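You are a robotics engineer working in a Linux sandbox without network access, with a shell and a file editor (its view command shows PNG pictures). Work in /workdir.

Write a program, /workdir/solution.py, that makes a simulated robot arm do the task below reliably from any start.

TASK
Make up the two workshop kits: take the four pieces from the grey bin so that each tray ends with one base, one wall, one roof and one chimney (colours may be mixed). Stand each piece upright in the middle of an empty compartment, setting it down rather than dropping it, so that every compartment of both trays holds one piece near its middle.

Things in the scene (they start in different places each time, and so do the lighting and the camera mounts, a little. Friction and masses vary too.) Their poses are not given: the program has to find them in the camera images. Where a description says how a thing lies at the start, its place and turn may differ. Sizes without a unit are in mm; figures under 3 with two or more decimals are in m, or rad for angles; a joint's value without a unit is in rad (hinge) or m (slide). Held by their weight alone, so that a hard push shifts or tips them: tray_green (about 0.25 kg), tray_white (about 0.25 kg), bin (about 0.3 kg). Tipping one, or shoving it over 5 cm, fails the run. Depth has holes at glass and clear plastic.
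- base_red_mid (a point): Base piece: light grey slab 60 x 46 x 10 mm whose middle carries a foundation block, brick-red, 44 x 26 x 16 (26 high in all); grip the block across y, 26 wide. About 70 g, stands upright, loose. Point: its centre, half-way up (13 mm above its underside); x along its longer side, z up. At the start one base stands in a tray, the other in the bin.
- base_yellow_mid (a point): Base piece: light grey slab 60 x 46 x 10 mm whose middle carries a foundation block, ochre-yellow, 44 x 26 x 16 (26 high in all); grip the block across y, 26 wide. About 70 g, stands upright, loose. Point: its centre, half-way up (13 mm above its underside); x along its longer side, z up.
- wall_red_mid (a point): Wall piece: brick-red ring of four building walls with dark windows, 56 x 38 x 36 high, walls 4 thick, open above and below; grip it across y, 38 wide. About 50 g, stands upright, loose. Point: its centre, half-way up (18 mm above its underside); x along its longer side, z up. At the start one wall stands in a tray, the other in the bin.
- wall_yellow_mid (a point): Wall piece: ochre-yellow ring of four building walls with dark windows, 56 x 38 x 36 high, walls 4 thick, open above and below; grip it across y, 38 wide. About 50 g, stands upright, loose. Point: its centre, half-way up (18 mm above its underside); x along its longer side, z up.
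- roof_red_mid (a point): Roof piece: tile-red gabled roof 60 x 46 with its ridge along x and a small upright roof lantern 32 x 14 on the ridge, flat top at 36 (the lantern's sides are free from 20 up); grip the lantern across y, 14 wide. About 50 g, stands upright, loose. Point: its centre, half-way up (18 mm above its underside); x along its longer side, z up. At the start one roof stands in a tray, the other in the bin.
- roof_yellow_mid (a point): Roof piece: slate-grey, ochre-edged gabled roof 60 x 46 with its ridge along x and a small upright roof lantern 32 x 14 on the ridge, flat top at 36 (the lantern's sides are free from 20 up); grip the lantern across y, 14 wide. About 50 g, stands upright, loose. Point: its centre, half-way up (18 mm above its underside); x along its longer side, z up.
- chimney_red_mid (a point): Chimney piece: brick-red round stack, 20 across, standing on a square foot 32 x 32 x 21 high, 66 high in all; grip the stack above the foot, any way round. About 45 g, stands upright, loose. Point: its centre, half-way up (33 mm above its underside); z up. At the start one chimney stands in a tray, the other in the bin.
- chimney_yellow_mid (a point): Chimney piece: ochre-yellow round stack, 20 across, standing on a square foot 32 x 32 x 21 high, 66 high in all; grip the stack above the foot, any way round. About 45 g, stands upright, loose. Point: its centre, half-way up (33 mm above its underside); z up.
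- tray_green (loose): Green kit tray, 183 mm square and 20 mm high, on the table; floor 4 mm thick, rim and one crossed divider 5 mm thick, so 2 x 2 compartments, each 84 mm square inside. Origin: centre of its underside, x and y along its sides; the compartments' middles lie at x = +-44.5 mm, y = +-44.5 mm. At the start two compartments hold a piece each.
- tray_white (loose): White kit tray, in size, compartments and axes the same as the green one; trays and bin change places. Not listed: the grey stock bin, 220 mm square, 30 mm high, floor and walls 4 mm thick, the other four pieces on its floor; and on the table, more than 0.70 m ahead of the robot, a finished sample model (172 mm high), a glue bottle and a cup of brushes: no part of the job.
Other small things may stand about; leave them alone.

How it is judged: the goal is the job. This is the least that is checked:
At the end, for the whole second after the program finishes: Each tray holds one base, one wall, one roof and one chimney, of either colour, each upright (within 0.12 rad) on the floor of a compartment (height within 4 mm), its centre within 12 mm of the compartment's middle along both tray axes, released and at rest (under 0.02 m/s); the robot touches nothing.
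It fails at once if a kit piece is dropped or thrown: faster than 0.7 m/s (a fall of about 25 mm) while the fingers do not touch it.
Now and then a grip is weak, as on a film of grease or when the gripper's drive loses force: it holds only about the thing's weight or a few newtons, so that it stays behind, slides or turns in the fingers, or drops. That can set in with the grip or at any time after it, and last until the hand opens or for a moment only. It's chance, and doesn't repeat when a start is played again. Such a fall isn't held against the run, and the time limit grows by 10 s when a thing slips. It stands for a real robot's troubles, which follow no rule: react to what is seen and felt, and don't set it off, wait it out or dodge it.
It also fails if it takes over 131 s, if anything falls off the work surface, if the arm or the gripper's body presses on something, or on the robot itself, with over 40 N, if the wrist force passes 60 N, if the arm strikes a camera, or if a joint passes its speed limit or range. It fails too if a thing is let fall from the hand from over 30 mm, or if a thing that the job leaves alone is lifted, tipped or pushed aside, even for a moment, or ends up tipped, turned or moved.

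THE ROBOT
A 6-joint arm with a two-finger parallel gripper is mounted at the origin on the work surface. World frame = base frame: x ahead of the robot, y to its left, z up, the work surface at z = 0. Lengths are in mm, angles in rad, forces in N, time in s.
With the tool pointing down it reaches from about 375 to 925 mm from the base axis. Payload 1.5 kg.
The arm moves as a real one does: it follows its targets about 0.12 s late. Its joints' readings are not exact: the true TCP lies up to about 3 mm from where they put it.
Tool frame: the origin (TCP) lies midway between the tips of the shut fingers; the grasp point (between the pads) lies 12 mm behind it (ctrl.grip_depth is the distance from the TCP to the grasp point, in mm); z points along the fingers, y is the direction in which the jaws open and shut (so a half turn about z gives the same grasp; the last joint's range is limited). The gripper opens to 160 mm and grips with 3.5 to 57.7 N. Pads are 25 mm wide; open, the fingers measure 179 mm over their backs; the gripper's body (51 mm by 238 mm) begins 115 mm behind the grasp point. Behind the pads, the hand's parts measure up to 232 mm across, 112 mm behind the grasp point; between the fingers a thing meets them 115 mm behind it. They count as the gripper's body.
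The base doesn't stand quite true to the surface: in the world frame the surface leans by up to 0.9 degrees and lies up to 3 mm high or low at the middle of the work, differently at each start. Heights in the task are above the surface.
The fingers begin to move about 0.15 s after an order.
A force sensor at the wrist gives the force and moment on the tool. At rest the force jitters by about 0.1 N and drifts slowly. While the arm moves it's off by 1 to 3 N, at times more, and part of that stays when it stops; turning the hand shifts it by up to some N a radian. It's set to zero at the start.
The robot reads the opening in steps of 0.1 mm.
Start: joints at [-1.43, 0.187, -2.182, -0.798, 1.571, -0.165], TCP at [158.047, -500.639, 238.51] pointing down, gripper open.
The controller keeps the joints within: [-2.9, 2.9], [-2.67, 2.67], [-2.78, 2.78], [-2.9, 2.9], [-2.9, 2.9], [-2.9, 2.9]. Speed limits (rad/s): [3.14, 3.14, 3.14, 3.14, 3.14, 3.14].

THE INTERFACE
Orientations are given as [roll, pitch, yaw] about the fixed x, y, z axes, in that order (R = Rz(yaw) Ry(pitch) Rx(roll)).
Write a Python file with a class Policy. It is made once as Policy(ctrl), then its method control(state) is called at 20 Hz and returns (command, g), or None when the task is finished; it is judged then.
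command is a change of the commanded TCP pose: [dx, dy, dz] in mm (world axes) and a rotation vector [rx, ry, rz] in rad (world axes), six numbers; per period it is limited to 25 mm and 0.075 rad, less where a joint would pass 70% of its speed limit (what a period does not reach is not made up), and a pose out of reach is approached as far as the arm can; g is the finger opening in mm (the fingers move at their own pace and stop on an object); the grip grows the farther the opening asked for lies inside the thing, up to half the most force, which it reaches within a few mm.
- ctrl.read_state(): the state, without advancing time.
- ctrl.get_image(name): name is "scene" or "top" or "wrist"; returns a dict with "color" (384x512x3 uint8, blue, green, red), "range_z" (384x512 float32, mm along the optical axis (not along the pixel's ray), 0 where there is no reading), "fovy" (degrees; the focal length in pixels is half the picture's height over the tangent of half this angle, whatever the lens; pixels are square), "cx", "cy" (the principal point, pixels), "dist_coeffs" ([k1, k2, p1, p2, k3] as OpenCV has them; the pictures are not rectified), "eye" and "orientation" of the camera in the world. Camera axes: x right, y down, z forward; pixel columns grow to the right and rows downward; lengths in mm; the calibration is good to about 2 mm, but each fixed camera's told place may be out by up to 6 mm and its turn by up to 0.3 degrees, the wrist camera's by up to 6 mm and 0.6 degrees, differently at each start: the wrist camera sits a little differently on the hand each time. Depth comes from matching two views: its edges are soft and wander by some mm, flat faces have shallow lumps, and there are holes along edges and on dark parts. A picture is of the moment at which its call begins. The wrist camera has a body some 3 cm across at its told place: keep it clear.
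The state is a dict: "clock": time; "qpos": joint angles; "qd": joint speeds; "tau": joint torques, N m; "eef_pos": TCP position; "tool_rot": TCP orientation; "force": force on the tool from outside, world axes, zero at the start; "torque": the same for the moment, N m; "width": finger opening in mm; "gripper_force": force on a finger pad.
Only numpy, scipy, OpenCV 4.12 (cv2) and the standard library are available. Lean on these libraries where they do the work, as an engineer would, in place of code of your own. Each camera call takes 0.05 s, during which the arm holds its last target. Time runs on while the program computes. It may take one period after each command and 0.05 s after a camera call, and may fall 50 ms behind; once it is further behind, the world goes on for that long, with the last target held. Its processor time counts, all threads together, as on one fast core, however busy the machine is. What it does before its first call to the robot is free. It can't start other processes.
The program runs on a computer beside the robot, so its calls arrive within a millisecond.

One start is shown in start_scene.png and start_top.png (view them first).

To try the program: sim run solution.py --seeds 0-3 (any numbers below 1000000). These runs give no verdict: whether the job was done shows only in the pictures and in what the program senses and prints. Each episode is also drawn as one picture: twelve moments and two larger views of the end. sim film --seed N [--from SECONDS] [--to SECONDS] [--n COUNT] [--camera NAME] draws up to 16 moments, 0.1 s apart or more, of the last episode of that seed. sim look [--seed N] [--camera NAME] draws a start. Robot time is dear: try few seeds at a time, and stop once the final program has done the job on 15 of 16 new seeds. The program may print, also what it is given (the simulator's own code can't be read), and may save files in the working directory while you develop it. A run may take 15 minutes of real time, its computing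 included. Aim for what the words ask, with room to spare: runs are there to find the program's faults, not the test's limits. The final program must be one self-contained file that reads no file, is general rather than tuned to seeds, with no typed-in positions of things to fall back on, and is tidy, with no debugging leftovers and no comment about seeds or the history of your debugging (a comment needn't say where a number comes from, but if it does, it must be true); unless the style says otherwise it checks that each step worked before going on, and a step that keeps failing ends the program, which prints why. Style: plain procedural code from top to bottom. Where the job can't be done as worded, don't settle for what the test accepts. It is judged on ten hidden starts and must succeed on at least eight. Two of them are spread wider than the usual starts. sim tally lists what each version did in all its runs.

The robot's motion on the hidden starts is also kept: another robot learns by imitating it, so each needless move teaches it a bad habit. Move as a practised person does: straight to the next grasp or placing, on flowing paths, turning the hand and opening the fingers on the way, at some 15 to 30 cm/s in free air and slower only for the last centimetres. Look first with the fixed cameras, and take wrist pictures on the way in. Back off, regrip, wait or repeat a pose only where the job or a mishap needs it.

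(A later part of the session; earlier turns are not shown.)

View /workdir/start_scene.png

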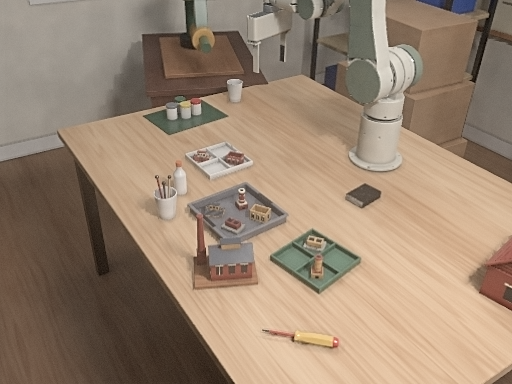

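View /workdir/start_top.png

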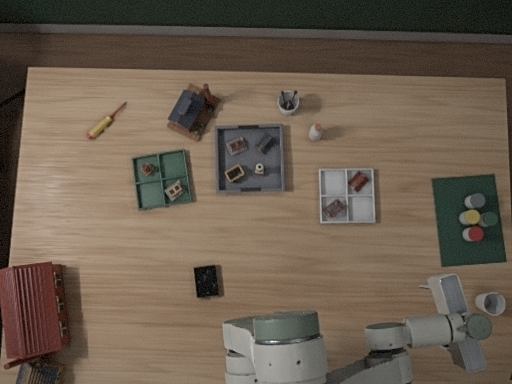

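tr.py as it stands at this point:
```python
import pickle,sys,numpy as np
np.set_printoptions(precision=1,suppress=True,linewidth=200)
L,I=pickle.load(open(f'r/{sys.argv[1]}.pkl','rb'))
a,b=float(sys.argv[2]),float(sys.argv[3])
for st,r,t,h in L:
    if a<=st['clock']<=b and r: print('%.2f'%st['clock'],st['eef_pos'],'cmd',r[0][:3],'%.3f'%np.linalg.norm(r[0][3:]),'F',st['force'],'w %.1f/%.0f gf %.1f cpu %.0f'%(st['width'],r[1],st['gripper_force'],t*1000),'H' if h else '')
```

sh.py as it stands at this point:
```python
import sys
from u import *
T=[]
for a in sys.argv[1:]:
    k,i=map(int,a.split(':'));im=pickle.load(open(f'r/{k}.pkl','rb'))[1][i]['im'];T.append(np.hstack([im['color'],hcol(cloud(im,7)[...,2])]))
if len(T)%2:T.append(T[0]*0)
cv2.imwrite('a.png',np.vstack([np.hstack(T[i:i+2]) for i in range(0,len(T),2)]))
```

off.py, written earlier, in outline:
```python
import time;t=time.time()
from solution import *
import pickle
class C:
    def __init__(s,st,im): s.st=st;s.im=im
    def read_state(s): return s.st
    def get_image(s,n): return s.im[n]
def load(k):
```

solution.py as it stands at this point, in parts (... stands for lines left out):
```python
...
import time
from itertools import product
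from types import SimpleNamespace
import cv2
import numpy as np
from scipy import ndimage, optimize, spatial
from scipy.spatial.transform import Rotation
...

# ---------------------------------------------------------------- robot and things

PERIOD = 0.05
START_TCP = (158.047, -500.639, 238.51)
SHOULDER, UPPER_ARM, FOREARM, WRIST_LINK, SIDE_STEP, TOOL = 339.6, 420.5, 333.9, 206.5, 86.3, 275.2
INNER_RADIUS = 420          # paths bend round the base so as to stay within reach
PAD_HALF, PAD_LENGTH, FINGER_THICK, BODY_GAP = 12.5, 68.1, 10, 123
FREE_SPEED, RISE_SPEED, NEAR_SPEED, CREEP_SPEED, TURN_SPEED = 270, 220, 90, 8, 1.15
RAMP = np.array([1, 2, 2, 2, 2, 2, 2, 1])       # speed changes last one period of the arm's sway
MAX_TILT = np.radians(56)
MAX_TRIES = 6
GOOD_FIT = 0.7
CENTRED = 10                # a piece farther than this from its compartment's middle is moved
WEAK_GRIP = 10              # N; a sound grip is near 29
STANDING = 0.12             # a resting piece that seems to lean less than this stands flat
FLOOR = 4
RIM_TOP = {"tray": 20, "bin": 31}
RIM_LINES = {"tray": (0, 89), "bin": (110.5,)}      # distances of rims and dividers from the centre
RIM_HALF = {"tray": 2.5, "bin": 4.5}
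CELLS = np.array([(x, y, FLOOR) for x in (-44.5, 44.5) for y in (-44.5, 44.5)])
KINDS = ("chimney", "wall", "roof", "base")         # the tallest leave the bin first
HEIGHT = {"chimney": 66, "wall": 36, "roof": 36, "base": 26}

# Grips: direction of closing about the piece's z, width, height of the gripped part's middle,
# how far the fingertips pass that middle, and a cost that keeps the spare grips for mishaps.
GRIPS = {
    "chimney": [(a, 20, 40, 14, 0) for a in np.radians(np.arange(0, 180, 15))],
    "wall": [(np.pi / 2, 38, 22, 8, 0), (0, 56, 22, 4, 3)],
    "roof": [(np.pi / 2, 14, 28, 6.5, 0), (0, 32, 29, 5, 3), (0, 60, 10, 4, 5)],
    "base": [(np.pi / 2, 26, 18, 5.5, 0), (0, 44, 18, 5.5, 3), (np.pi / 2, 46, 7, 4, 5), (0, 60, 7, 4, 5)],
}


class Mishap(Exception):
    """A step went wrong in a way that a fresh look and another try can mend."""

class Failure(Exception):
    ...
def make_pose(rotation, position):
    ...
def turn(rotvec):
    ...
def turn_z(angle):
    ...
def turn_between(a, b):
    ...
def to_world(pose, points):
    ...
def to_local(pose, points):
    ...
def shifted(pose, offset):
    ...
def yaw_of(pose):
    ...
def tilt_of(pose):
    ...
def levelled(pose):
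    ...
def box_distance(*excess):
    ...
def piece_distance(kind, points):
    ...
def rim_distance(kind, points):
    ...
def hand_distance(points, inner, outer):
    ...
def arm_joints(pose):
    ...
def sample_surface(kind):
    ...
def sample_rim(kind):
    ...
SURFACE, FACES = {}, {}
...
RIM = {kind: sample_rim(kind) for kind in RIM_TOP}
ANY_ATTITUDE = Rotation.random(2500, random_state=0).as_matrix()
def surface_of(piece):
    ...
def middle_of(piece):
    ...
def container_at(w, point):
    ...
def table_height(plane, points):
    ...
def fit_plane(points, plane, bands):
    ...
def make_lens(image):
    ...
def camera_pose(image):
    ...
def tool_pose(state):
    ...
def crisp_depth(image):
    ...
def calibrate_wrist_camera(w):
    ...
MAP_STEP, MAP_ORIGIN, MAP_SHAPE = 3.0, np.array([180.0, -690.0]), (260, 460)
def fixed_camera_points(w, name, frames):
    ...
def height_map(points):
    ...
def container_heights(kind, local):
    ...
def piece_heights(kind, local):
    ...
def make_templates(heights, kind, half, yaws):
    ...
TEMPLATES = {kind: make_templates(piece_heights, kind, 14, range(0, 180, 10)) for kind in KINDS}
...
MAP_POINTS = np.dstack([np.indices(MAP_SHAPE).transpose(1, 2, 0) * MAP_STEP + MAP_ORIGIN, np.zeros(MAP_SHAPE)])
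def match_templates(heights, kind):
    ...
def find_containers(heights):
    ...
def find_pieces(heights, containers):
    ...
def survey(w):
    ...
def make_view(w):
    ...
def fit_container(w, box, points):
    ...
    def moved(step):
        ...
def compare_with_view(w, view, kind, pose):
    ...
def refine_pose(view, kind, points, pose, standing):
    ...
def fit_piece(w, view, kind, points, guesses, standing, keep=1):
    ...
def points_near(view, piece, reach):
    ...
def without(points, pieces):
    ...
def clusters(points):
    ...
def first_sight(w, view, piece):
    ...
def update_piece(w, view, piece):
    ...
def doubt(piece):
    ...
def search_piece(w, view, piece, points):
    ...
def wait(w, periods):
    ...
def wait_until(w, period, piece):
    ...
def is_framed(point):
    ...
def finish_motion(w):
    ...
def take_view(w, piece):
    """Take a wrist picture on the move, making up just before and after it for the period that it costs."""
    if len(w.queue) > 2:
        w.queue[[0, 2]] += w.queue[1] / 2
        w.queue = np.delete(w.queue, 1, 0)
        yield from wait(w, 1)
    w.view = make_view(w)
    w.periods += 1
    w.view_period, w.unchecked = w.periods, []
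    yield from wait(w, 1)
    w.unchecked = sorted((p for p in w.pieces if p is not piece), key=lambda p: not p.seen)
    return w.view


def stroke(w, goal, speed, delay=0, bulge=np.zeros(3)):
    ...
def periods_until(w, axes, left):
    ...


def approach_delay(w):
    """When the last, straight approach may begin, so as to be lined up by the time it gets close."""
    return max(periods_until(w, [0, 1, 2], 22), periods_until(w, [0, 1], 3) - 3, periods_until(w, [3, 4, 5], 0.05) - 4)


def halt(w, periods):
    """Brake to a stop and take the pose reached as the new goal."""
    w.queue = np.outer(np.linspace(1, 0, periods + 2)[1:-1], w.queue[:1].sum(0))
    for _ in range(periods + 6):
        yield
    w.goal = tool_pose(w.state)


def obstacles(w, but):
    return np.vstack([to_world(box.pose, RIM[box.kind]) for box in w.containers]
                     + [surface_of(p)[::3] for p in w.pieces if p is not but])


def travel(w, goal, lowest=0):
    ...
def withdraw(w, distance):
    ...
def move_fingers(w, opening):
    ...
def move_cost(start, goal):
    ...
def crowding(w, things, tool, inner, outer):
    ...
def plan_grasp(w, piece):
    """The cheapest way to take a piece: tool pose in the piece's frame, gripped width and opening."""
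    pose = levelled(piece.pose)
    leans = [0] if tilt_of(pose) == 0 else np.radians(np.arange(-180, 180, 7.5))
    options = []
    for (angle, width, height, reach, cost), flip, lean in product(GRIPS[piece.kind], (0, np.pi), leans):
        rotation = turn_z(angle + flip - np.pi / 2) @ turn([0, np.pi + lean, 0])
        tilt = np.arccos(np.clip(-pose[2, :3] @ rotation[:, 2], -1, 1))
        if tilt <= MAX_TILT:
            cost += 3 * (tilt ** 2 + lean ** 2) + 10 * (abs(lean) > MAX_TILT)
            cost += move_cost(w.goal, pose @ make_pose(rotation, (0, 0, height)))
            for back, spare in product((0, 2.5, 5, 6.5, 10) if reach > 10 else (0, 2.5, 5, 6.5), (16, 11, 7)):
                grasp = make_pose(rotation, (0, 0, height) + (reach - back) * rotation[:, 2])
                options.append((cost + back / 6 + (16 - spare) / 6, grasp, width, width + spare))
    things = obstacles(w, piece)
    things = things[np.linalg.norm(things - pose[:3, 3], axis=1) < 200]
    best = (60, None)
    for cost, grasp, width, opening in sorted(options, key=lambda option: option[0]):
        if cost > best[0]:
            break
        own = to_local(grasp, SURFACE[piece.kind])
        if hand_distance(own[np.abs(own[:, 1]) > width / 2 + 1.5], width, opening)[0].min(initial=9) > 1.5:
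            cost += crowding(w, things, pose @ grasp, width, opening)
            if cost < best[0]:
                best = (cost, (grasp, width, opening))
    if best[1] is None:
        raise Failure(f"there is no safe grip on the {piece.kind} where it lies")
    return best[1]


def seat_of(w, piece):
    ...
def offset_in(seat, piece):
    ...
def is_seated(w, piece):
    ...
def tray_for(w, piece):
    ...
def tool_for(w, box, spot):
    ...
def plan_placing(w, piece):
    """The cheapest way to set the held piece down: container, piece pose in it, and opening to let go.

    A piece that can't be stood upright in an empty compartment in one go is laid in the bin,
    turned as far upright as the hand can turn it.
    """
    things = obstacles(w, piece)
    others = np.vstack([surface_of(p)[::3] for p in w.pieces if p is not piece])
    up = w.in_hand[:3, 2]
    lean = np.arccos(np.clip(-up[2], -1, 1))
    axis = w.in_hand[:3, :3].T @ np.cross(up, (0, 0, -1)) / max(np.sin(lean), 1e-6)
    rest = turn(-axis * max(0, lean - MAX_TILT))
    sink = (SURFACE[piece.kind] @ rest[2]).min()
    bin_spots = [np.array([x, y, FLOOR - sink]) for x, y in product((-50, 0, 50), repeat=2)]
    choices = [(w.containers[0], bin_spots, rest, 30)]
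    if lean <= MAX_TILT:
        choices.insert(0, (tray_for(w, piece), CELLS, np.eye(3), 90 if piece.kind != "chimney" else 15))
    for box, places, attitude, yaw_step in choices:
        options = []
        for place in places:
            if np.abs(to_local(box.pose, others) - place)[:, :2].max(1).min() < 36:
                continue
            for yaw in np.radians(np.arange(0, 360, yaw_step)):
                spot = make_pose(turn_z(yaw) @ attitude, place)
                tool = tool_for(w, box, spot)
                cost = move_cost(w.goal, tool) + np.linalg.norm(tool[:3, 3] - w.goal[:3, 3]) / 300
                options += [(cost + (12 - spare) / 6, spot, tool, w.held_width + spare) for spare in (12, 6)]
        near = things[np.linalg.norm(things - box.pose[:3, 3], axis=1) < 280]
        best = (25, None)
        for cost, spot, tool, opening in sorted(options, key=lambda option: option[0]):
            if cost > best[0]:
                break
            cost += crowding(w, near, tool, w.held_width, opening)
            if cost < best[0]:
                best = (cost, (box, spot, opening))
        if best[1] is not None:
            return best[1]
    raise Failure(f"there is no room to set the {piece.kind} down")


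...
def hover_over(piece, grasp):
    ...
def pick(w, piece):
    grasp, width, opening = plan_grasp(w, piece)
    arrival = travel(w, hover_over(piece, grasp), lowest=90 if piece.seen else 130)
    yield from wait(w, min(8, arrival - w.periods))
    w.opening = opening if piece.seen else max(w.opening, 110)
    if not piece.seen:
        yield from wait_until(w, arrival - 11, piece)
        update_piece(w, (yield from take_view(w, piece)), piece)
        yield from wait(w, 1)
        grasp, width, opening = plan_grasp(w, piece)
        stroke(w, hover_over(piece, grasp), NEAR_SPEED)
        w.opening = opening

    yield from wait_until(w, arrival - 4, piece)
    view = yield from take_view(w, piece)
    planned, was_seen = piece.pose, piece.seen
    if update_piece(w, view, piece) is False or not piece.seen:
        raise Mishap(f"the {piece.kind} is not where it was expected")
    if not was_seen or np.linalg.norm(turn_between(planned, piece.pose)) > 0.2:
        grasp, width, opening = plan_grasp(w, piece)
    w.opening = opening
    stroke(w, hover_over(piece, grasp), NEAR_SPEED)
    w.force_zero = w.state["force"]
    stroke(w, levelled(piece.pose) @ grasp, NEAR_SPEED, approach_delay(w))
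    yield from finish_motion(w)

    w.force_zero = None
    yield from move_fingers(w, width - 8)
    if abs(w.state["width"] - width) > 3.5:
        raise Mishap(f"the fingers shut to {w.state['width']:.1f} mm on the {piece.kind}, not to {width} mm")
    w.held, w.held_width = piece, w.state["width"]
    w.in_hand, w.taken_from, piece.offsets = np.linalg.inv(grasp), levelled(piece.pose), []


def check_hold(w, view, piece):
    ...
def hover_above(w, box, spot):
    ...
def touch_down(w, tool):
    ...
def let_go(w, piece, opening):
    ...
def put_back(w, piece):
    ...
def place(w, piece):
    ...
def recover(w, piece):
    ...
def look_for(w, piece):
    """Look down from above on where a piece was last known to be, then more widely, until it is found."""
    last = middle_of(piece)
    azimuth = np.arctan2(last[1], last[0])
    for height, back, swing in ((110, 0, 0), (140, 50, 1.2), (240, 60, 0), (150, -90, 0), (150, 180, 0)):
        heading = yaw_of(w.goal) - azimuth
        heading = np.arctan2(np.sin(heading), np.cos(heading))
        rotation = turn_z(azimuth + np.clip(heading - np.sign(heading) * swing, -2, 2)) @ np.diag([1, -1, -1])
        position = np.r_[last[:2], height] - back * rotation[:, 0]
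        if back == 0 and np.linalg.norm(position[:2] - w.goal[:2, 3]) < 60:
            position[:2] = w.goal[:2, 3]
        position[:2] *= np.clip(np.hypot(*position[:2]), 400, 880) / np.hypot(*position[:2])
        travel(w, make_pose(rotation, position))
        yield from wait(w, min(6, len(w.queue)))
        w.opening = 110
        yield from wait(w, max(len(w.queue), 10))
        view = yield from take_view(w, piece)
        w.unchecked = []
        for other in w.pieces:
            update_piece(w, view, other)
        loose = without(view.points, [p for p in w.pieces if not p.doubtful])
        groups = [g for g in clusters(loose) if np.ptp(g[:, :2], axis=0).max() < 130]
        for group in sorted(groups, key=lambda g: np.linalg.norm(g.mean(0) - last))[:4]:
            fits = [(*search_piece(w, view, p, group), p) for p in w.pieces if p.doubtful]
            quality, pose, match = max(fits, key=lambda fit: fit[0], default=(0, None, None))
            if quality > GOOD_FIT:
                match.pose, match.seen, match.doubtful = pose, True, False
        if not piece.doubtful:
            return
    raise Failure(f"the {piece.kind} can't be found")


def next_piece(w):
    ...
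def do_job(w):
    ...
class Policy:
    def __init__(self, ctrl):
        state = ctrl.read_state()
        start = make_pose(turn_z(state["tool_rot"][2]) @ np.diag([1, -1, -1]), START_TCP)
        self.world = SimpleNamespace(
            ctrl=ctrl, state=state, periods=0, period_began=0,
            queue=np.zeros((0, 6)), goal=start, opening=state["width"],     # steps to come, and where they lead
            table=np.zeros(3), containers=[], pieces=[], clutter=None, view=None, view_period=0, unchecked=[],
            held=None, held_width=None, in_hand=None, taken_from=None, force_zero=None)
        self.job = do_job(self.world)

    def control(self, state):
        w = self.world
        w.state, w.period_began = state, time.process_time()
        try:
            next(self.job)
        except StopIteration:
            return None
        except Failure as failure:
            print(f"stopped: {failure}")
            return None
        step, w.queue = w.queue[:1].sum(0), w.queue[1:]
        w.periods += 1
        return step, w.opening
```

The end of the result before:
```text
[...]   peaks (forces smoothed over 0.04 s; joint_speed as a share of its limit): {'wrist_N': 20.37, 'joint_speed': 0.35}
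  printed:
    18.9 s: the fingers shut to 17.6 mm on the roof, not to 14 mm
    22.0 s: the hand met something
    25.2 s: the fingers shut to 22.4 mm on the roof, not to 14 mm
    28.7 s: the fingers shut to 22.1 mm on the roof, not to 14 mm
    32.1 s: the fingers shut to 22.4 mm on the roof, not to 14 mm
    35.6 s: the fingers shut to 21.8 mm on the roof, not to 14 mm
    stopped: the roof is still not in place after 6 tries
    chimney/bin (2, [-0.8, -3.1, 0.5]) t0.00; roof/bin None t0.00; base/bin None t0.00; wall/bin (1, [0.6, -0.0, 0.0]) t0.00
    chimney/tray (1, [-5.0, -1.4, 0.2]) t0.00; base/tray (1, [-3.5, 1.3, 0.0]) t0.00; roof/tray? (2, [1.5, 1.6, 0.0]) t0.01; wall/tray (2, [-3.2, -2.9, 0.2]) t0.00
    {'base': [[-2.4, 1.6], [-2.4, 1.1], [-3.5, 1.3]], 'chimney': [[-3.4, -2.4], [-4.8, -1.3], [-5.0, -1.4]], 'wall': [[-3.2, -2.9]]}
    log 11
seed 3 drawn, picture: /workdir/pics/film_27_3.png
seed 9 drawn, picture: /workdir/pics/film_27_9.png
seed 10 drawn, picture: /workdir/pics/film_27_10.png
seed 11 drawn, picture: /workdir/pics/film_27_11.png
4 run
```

```bash
cd /workdir; grep -A45 "pick \['roof" r/11.txt | head -60; python3 tr.py 11 17.9 19.2;python3 tr.py 11 21.6 22.2; python3 - <<'E'
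import pickle
for i,s in enumerate(pickle.load(open('r/11.pkl','rb'))[1]): print(i,round(s['st']['clock'],2),end='; ')
E
python3 sh.py 11:10 11:11 11:12 11:13
```

View /workdir/a.png

```text
15.55 pick ['roof']
      fit base n=2411 g=1 q=1.00 [648.58  42.31  -7.  ] yaw 0.34 tilt 0.00 d=[-1.03  0.41  0.05]
      fit chimney n=1488 g=1 q=0.99 [571.14 140.52  -8.05] yaw 1.30 tilt 0.00 d=[-0.2  -0.01  0.05]
17.60 view 10 [True, True, True]
      fit roof n=1035 g=1 q=1.00 [ 407.73 -254.48   -6.75] yaw 1.36 tilt 0.00 d=[0.45 1.97 0.1 ]
      fit base n=786 g=1 q=1.00 [ 422.22 -153.6    -6.67] yaw 1.90 tilt 0.00 d=[ 0.89  1.59 -0.08]
18.55 move_fingers [6.0]
18.90 recover ['roof']
19.40 move_fingers [29.9]
19.70 look_for ['roof']
20.55 view 11 [True, True, True]
      fit roof n=929 g=1 q=1.00 [ 409.94 -254.27   -6.88] yaw 1.35 tilt 0.00 d=[ 1.63 -0.33 -0.01]
      fit base n=716 g=1 q=1.00 [ 422.03 -153.56   -6.74] yaw 1.91 tilt 0.00 d=[-0.97 -0.47 -0.  ]
20.65 pick ['roof']
21.10 view 12 [True, True, True]
      fit roof n=1169 g=1 q=1.00 [ 410.02 -254.84   -6.75] yaw 1.35 tilt 0.00 d=[ 0.51 -0.51 -0.06]
      fit base n=737 g=1 q=1.00 [ 422.23 -153.85   -6.6 ] yaw 1.90 tilt 0.00 d=[ 0.46 -0.21 -0.12]
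22.00 recover ['roof']
22.30 move_fingers [45.9]
22.60 look_for ['roof']
23.45 view 13 [True, True, True]
      fit roof n=913 g=1 q=1.00 [ 409.97 -254.12   -6.94] yaw 1.36 tilt 0.00 d=[-0.56  1.01  0.01]
      fit base n=721 g=1 q=1.00 [ 422.37 -153.55   -6.75] yaw 1.90 tilt 0.00 d=[0.31 0.52 0.12]
23.55 pick ['roof']
24.00 view 14 [True, True, True]
      fit roof n=1138 g=1 q=1.00 [ 410.06 -254.44   -6.72] yaw 1.36 tilt 0.00 d=[ 0.49 -0.48  0.03]
      fit base n=716 g=1 q=1.00 [ 422.43 -154.14   -6.66] yaw 1.89 tilt 0.00 d=[ 0.08 -0.71 -0.13]
24.90 move_fingers [6.0]
25.25 recover ['roof']
25.75 move_fingers [38.4]
26.05 look_for ['roof']
26.90 view 15 [True, True, True]
      fit roof n=908 g=1 q=1.00 [ 408.27 -254.79   -6.89] yaw 1.36 tilt 0.00 d=[-1.14 -0.35 -0.01]
      fit base n=741 g=1 q=1.00 [ 422.47 -153.61   -6.73] yaw 1.91 tilt 0.00 d=[0.85 0.52 0.14]
27.00 pick ['roof']
27.45 view 16 [True, True, True]
      fit roof n=1154 g=1 q=1.00 [ 408.58 -255.09   -6.73] yaw 1.36 tilt 0.00 d=[ 0.02 -0.65  0.02]
      fit base n=693 g=1 q=1.00 [ 422.37 -153.86   -6.59] yaw 1.90 tilt 0.00 d=[-0.84 -0.54 -0.02]
28.35 move_fingers [6.0]
28.70 recover ['roof']
29.20 move_fingers [38.1]
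29.50 look_for ['roof']
30.35 view 17 [True, True, True]
      fit roof n=915 g=1 q=1.00 [ 407.18 -255.19   -6.82] yaw 1.36 tilt 0.00 d=[-1.05  0.05  0.07]
      fit base n=690 g=1 q=0.99 [ 422.19 -153.57   -6.81] yaw 1.89 tilt 0.00 d=[ 0.27  0.44 -0.04]
30.45 pick ['roof']
30.90 view 18 [True, True, True]
      fit roof n=1140 g=1 q=1.00 [ 407.35 -255.66   -6.67] yaw 1.35 tilt 0.00 d=[-0.2  -0.48 -0.05]
      fit base n=705 g=1 q=1.00 [ 422.36 -153.99   -6.65] yaw 1.91 tilt 0.00 d=[-0.43 -0.41 -0.06]
31.80 move_fingers [6.0]
32.15 recover ['roof']
32.65 move_fingers [38.4]
32.95 look_for ['roof']
33.80 view 19 [True, True, True]
      fit roof n=905 g=1 q=1.00 [ 405.98 -255.38   -6.9 ] yaw 1.35 tilt 0.00 d=[-1.67  0.37 -0.06]
      fit base n=719 g=1 q=1.00 [ 422.18 -153.63   -6.68] yaw 1.90 tilt 0.00 d=[-0.23  0.41  0.16]
33.90 pick ['roof']
34.35 view 20 [True, True, True]
      fit roof n=1128 g=1 q=1.00 [ 406.17 -255.74   -6.76] yaw 1.35 tilt 0.00 d=[ 0.61 -0.88 -0.03]
      fit base n=687 g=1 q=1.00 [ 422.56 -153.79   -6.63] yaw 1.90 tilt 0.00 d=[ 0.14 -0.56 -0.17]
17.90 [ 409.4 -256.4   64.1] cmd [-0.2  0.3 -4.1] 0.000 F [0.2 0.3 1. ] w 29.9/30 gf 0.0 cpu 0 
17.95 [ 408.9 -256.3   58.2] cmd [-0.2  0.3 -3.3] 0.000 F [-0.7  0.   0.2] w 29.9/30 gf 0.0 cpu 9 
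18.00 [ 408.4 -256.    52.7] cmd [-0.2  0.3 -3.1] 0.000 F [-0.4 -0.8 -0.7] w 29.9/30 gf 0.0 cpu 0 
18.05 [ 408.2 -255.5   48.2] cmd [-0.1  0.1 -3.7] 0.000 F [-0.3  0.2 -0.4] w 29.9/30 gf 0.0 cpu 0 
18.10 [ 407.9 -255.5   44.6] cmd [ 0.   0.  -4.1] 0.000 F [-0.7 -0.2 -0.2] w 29.9/30 gf 0.0 cpu 0 
18.15 [ 408.1 -255.6   41.6] cmd [ 0.   0.  -4.1] 0.000 F [-0.6 -0.5  0.2] w 29.9/30 gf 0.0 cpu 0 
18.20 [ 408.3 -255.5   38.3] cmd [ 0.   0.  -3.8] 0.000 F [-0.1 -0.3  0.3] w 29.9/30 gf 0.0 cpu 0 
18.25 [ 407.8 -255.2   34.4] cmd [ 0.   0.  -3.2] 0.000 F [0.  0.4 0.2] w 29.9/30 gf 0.0 cpu 0 
18.30 [ 407.4 -254.6   30. ] cmd [ 0.   0.  -2.6] 0.000 F [-0.6 -0.2 -0.3] w 29.9/30 gf 0.0 cpu 0 
18.35 [ 407.2 -254.4   25.9] cmd [ 0.  0. -2.] 0.000 F [-0.1 -0.1 -0.2] w 29.9/30 gf 0.0 cpu 0 
18.40 [ 407.2 -254.4   22.4] cmd [ 0.   0.  -1.4] 0.000 F [-0.3 -0.1 -0.2] w 29.9/30 gf 0.0 cpu 0 
18.45 [ 407.3 -254.3   19.5] cmd [ 0.   0.  -0.9] 0.000 F [-0.6 -0.1 -1.1] w 29.9/30 gf 0.0 cpu 0 
18.50 [ 407.3 -254.3   17.4] cmd [ 0.   0.  -0.3] 0.000 F [ 0.   0.1 -0.2] w 29.9/30 gf 0.0 cpu 0 
18.55 [ 407.4 -254.3   15.9] cmd [0. 0. 0.] 0.000 F [-0.1 -0.1 -0.3] w 29.9/6 gf 0.0 cpu 0 
18.60 [ 407.5 -254.3   15.1] cmd [0. 0. 0.] 0.000 F [-0.2  0.1 -0.2] w 29.9/6 gf 0.0 cpu 0 
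18.65 [ 407.6 -254.4   14.8] cmd [0. 0. 0.] 0.000 F [-0.1  0.2 -0.1] w 29.9/6 gf 0.0 cpu 0 
18.70 [ 407.8 -254.5   14.9] cmd [0. 0. 0.] 0.000 F [ 0. -0.  0.] w 29.9/6 gf 0.0 cpu 0 
18.75 [ 408.  -254.6   15.1] cmd [0. 0. 0.] 0.000 F [-0.1  0.2  0.6] w 25.7/6 gf 0.0 cpu 0 
18.80 [ 408.2 -254.9   15.5] cmd [0. 0. 0.] 0.000 F [-2.7  2.2  9.9] w 20.1/6 gf 20.5 cpu 0 
18.85 [ 409.  -255.6   16.3] cmd [0. 0. 0.] 0.000 F [-1.9  1.5 11.2] w 17.9/6 gf 20.6 cpu 0 
18.90 [ 409.1 -255.6   16.4] cmd [0. 0. 0.] 0.000 F [-2.   1.6 10.9] w 17.6/6 gf 20.8 cpu 0 
18.95 [ 409.1 -255.7   16.4] cmd [0. 0. 0.] 0.000 F [-1.8  1.5 10.6] w 17.6/6 gf 20.7 cpu 0 
19.00 [ 409.8 -257.5   17.8] cmd [0. 0. 0.] 0.000 F [-0.3 -1.7  6.1] w 13.9/6 gf 42.9 cpu 0 
19.05 [ 410.1 -257.6   17.7] cmd [0. 0. 0.] 0.000 F [-0.7 -0.4 11.5] w 13.9/6 gf 43.4 cpu 0 
19.10 [ 410.1 -257.6   17.7] cmd [0. 0. 0.] 0.000 F [-1.4  0.4 14.4] w 13.9/6 gf 43.5 cpu 0 
19.15 [ 410.1 -257.6   17.7] cmd [0. 0. 0.] 0.000 F [-1.1  0.2 11.1] w 13.9/6 gf 43.4 cpu 0 
19.20 [ 410.1 -257.6   17.7] cmd [0. 0. 0.] 0.000 F [-1.4  0.1 12.8] w 13.9/6 gf 43.4 cpu 0 
21.60 [ 408.2 -252.3   39.1] cmd [ 0.   0.  -4.1] 0.000 F [-0.2 -0.4  0.4] w 37.9/30 gf 0.0 cpu 0 
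21.65 [ 408.2 -252.3   35.5] cmd [ 0.   0.  -3.8] 0.000 F [-0.2  0.4  0.3] w 32.8/30 gf 0.0 cpu 0 
21.70 [ 408.  -252.1   31.2] cmd [ 0.   0.  -3.2] 0.000 F [-0.4  0.3  0.3] w 31.0/30 gf 0.0 cpu 0 
21.75 [ 407.8 -251.9   26.8] cmd [ 0.   0.  -2.6] 0.000 F [-0.3  0.1  0.4] w 30.3/30 gf 0.0 cpu 0 
21.80 [ 407.5 -251.6   22.6] cmd [ 0.  0. -2.] 0.000 F [-0.5 -0.4 -0.1] w 30.2/30 gf 0.0 cpu 0 
21.85 [ 407.3 -251.4   19. ] cmd [ 0.   0.  -1.4] 0.000 F [-0.7 -0.4 -0. ] w 30.1/30 gf 0.0 cpu 0 
21.90 [ 407.2 -251.3   16.2] cmd [ 0.   0.  -0.9] 0.000 F [-0.3  0.5 -0.3] w 30.1/30 gf 0.0 cpu 0 
21.95 [ 408.  -251.8   14.9] cmd [ 0.   0.  -0.3] 0.000 F [-1.6  1.7  7.3] w 29.9/30 gf 2.6 cpu 0 
22.00 [ 408.9 -252.3   14.2] cmd [0. 0. 0.] 0.000 F [-2.5  2.7 12.9] w 29.9/30 gf 4.6 cpu 0 
22.05 [ 409.4 -252.6   13.8] cmd [0. 0. 0.] 0.000 F [-1.6  2.5 11.7] w 29.9/30 gf 4.3 cpu 0 
22.10 [ 409.6 -252.7   13.6] cmd [0. 0. 0.] 0.000 F [-2.8  3.3 15. ] w 29.9/30 gf 5.2 cpu 0 
22.15 [ 409.6 -252.8   13.6] cmd [0. 0. 0.] 0.000 F [-1.8  2.6 12.5] w 29.9/30 gf 4.4 cpu 0 
22.20 [ 409.7 -252.8   13.5] cmd [0. 0. 0.] 0.000 F [-1.3  2.2 11.3] w 29.9/30 gf 4.0 cpu 0 
0 1.85; 1 2.35; 2 2.7; 3 5.65; 4 6.25; 5 6.8; 6 8.25; 7 11.1; 8 14.05; 9 15.45; 10 17.6; 11 20.55; 12 21.1; 13 23.45; 14 24.0; 15 26.9; 16 27.45; 17 30.35; 18 30.9; 19 33.8; 20 34.35; 21 37.25;
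```

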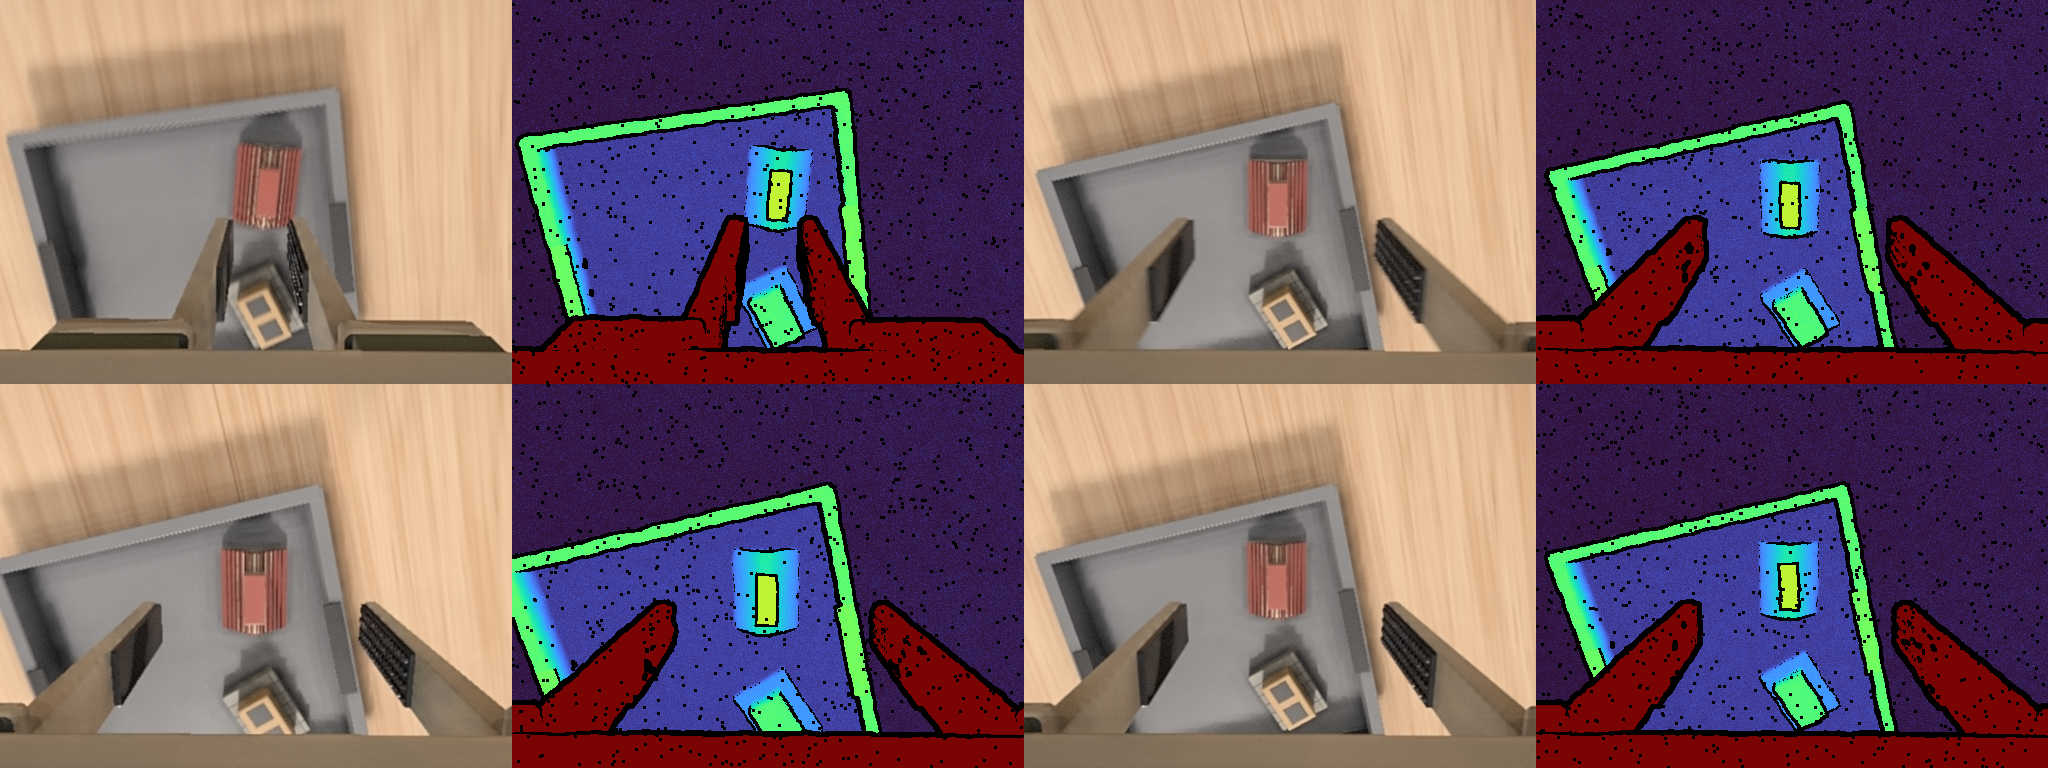

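```bash
cd /workdir; cat > o4.py <<'E'
from off import *
print([pickle.load(open(f'r/{k}.pkl','rb'))[1][0]['mount'][:3,3] for k in range(12)])
T=[]
for k in range(12):
    state,im=pickle.load(open(f'd/s{k}.pkl','rb'));image=im['wrist'];L=make_lens(image)
    told = np.linalg.inv(tool_pose(state)) @ camera_pose(image)
    points = to_world(told, (L.rays * crisp_depth(image)[..., None]).reshape(-1, 3));o=[]
    I=np.full((600,160,3),255,np.uint8)
    for side in (1,-1):
        x, y, z = points[(side * points[:, 1] > 60) & (np.abs(points[:, 2] + 40) < 45)].T
        low = (z > -50) & (z < -12);behind = side * (y - np.median(y[low]))
        ledge = z[(behind > 0.4) & (behind < 2.4) & (z < -55)]
        o+=[ledge[np.argmax((np.abs(ledge[:, None] - ledge) < 0.8).sum(1))],np.percentile(z,99.8)]
        m=(behind<5)&(behind>-2)
        I[((z[m]+90)*6).astype(int),(80+side*(25+behind[m]*10)).astype(int)]=0
    print(k,np.array(o));T.append(I)
cv2.imwrite('a.png',np.hstack(T))
E
python3 o4.py
```

View /workdir/a.png

```text
import 0.7764115333557129
[array([  69.  ,   -3.82, -196.72]), array([  70.07,   -3.07, -199.37]), array([  65.68,   -2.13, -196.04]), array([  64.55,   -2.13, -203.34]), array([  66.23,   -3.79, -194.01]), array([  61.62,   -3.53, -200.85]), array([  66.18,   -0.46, -197.09]), array([  67.16,   -0.1 , -196.99]), array([  69.12,    1.83, -202.  ]), array([  65.98,   -4.64, -197.73]), array([  65.68,   -2.13, -196.04]), array([  70.52,   -3.98, -193.29])]
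0 [-70.46  -7.59 -71.79  -8.16]
1 [-69.99  -7.28 -70.32  -7.18]
2 [-71.69  -8.86 -72.36  -9.22]
3 [-69.17  -5.94 -67.99  -5.38]
4 [-64.46  -1.91 -64.45  -1.59]
5 [-67.15  -4.12 -66.87  -4.37]
6 [-71.5   -8.29 -70.4   -7.36]
7 [-71.34  -8.78 -70.42  -7.07]
8 [-73.75 -10.59 -73.88 -10.8 ]
9 [-70.3   -7.29 -69.94  -6.48]
10 [-82.66  -4.88 -65.76  -3.2 ]
11 [-65.19  -2.35 -66.54  -3.04]
```

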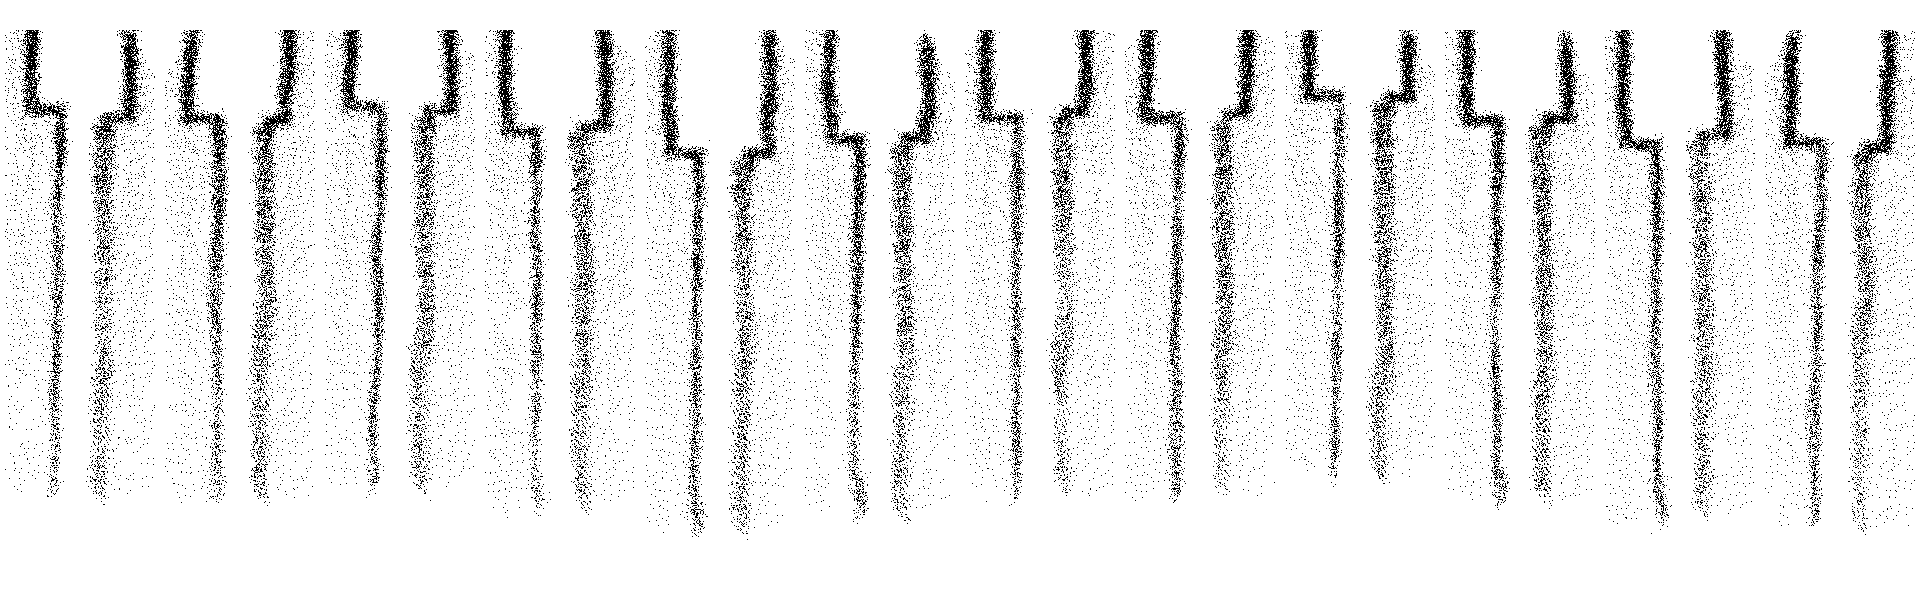

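```bash
cd /workdir; cat edh.py - > ed5.py <<'E'
between("        ledge = z[","    w.mount =",'''        errors.append((front_face - PAD_HALF, pad_face, np.percentile(z, 99.8) + TIP_UNSEEN))
''')
rep("PAD_HALF, PAD_LENGTH, FINGER_THICK, BODY_GAP = 12.5, 68.1, 10, 123","PAD_HALF, FINGER_THICK, BODY_GAP = 12.5, 10, 123\nTIP_UNSEEN = 5.1            # the end of each finger that is lost in the depth's soft edge")
rep("14, 28, 6.5, 0)","14, 28, 5.5, 0)");rep("26, 18, 5.5, 0), (0, 44, 18, 5.5, 3)","26, 18, 5, 0), (0, 44, 18, 5, 3)")
rep("product((0, 2.5, 5, 6.5, 10) if reach > 10 else (0, 2.5, 5, 6.5), (16, 11, 7))","product(backs, (16, 11, 7))")
rep("    options = []\n    for (angle","    backs = (0, 2, 4, 5.5, 7, 10)[piece.tries > 2:]      # shallower grips, to keep clear of things below\n    options = []\n    for (angle")
rep('''                grasp = make_pose(rotation, (0, 0, height) + (reach - back) * rotation[:, 2])
                options.append((cost + back / 6 + (16 - spare) / 6, grasp, width, width + spare))
''','''                if back <= reach + 2:
                    grasp = make_pose(rotation, (0, 0, height) + (reach - back) * rotation[:, 2])
                    options.append((cost + back / 6 + (16 - spare) / 6, grasp, width, width + spare))
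''')
between("def halt(","def obstacles",'''def halt(w, periods):
    """Drop the queued motion and brake to a stop."""
    w.queue = np.outer(np.linspace(1, 0, periods + 2)[1:-1], w.queue[:1].sum(0))
    for _ in range(periods + 3):
        yield
    w.goal = w.commanded


''')
rep("goal=start, opening=state[\"width\"],     # steps to come, and where they lead","commanded=start, goal=start,      # steps to come, from where and to where\n            opening=state[\"width\"],")
rep("        w.periods += 1\n        return step","        w.commanded = make_pose(turn(step[3:]) @ w.commanded[:3, :3], w.commanded[:3, 3] + step[:3])\n        w.periods += 1\n        return step")
rep('''        view = yield from take_view(w, piece)
        w.unchecked = []
''','''        view = yield from take_view(w, piece)
        if np.linalg.norm(w.state["eef_pos"] - w.goal[:3, 3]) > 4:      # the arm fell short of an earlier step
            w.goal = w.commanded = tool_pose(w.state)
        w.unchecked = []
''')
open('solution.py','w').write(s)
E
python3 ed5.py
cat > inj.py <<'E'

# ---- fault injection: let each piece go once, somewhere on its way
_c2=Policy.control
INJ=dict(done=set(),n=0,at=None,left=0)
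def control2(s,st):
    r=_c2(s,st);w=s.world
    if r is None: return r
    if w.held is not None and w.held.kind not in INJ['done'] and w.held.kind in DROP:
        INJ['n']+=1
        if INJ['at'] is None: INJ['at']=int(np.random.default_rng(int(abs(st['eef_pos'][0])*100)).integers(12,34))
        if INJ['n']==INJ['at']:
            INJ['done'].add(w.held.kind);print('%.1f inject'%st['clock'],w.held.kind,st['eef_pos']);INJ.update(n=0,at=None,left=5,g=st['width']+3)
    if INJ['left']>0:
        INJ['left']-=1;return r[0],INJ['g']
    return r
Policy.control=control2
DROP=('chimney','wall','roof','base')
E
cat solution.py dbg_tail.py inj.py > dbgi.py; sim run dbgi.py --seeds 11,12
```

```text
seed 11: ran (59.87 s, 0.72 s of it while the program computed)
  peaks (forces smoothed over 0.04 s; joint_speed as a share of its limit): {'wrist_N': 31.56, 'joint_speed': 0.68}
  printed:
    5.9 inject chimney [500.01  52.6  117.68]
    6.4 s: the chimney slipped out of the fingers
    26.9 s: the grip on the wall is weak; putting it back
    27.5 inject wall [ 500.14 -251.22   22.42]
    32.8 s: the hand met something
    37.8 inject roof [ 409.88 -252.12   75.1 ]
    38.2 s: the roof slipped out of the fingers
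    50.0 inject base [422.89 -70.48  68.8 ]
    50.5 s: the base slipped out of the fingers
    both kits are complete
    chimney/bin (2, [1.1, 0.8, -0.0]) t0.00; roof/bin (1, [-0.0, 0.8, 0.0]) t0.01; base/bin (2, [-0.2, 0.6, 0.1]) t0.00; wall/bin (1, [6.6, 0.9, 0.1]) t0.00
    chimney/tray (1, [-2.9, -1.5, -0.2]) t0.00; base/tray (1, [-2.5, 1.8, 0.1]) t0.00; roof/tray (2, [-0.8, 3.1, -0.1]) t0.00; wall/tray (2, [-3.0, -3.1, 0.0]) t0.00
    {'base': [[-2.7, 1.5], [-2.8, 0.6], [-2.8, 0.4], [-3.3, 0.5], [-3.3, 0.8], [-2.5, 1.8]], 'chimney': [[-3.7, -2.3], [-3.5, -1.9], [-4.3, -3.3], [-4.6, -1.1], [-4.5, -1.4], [-4.6, -1.2], [-4.5, -1.5], [-3.2, -1.8], [-2.9, -1.5]], 'wall': [[-3.1, -2.9], [-2.6, -3.6], [-2.3, -3.4], [-3.0, -3.1]], 'roof': [[-1.4, 3.8], [-0.4, 3.0], [-0.8, 3.1]]}
    log 12
seed 12: ran (74.5 s, 2.25 s of it while the program computed)
  peaks (forces smoothed over 0.04 s; joint_speed as a share of its limit): {'wrist_N': 4.58, 'joint_speed': 0.7}
  printed:
    6.6 inject chimney [486.9  302.96  93.12]
    7.1 s: the chimney slipped out of the fingers
    16.9 s: the chimney is not where it was expected
    29.3 inject wall [401.53 320.8   63.64]
    29.8 s: the wall slipped out of the fingers
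    49.2 inject roof [427.5  336.46 114.67]
    49.7 s: the roof slipped out of the fingers
    64.2 inject base [454.45 307.7   77.62]
    64.8 s: the base slipped out of the fingers
    both kits are complete
    chimney/bin (2, [1.4, 1.5, -0.1]) t0.00; roof/bin (1, [3.9, 0.4, -0.5]) t0.00; base/bin (2, [1.4, -1.3, 0.1]) t0.00; wall/bin (1, [2.7, 1.2, 0.1]) t0.00
    base/tray (1, [4.9, -2.6, -0.0]) t0.00; chimney/tray (1, [-2.4, -0.8, -0.3]) t0.00; roof/tray (2, [4.0, -1.2, -0.0]) t0.01; wall/tray (2, [-6.1, 2.9, 0.2]) t0.00
    {'wall': [[-5.1, 3.3], [-6.1, 1.1], [-6.0, 1.9], [-6.1, 2.9]], 'roof': [[4.8, 2.6], [4.0, -1.2]], 'base': [[4.6, -0.9], [5.6, -2.8], [4.6, -2.8], [4.8, -3.3], [4.8, -4.0], [4.7, -3.5], [4.7, -3.5], [3.9, -3.6], [3.5, -2.8], [3.5, -2.7], [4.9, -2.6]], 'chimney': [[-2.2, -0.2], [-1.6, -2.2], [-2.4, -1.6], [-2.3, -2.2], [-2.4, -0.3], [-2.4, -0.8]]}
    log 13
seed 11 drawn, picture: /workdir/pics/film_29_11.png
seed 12 drawn, picture: /workdir/pics/film_29_12.png
2 run
```

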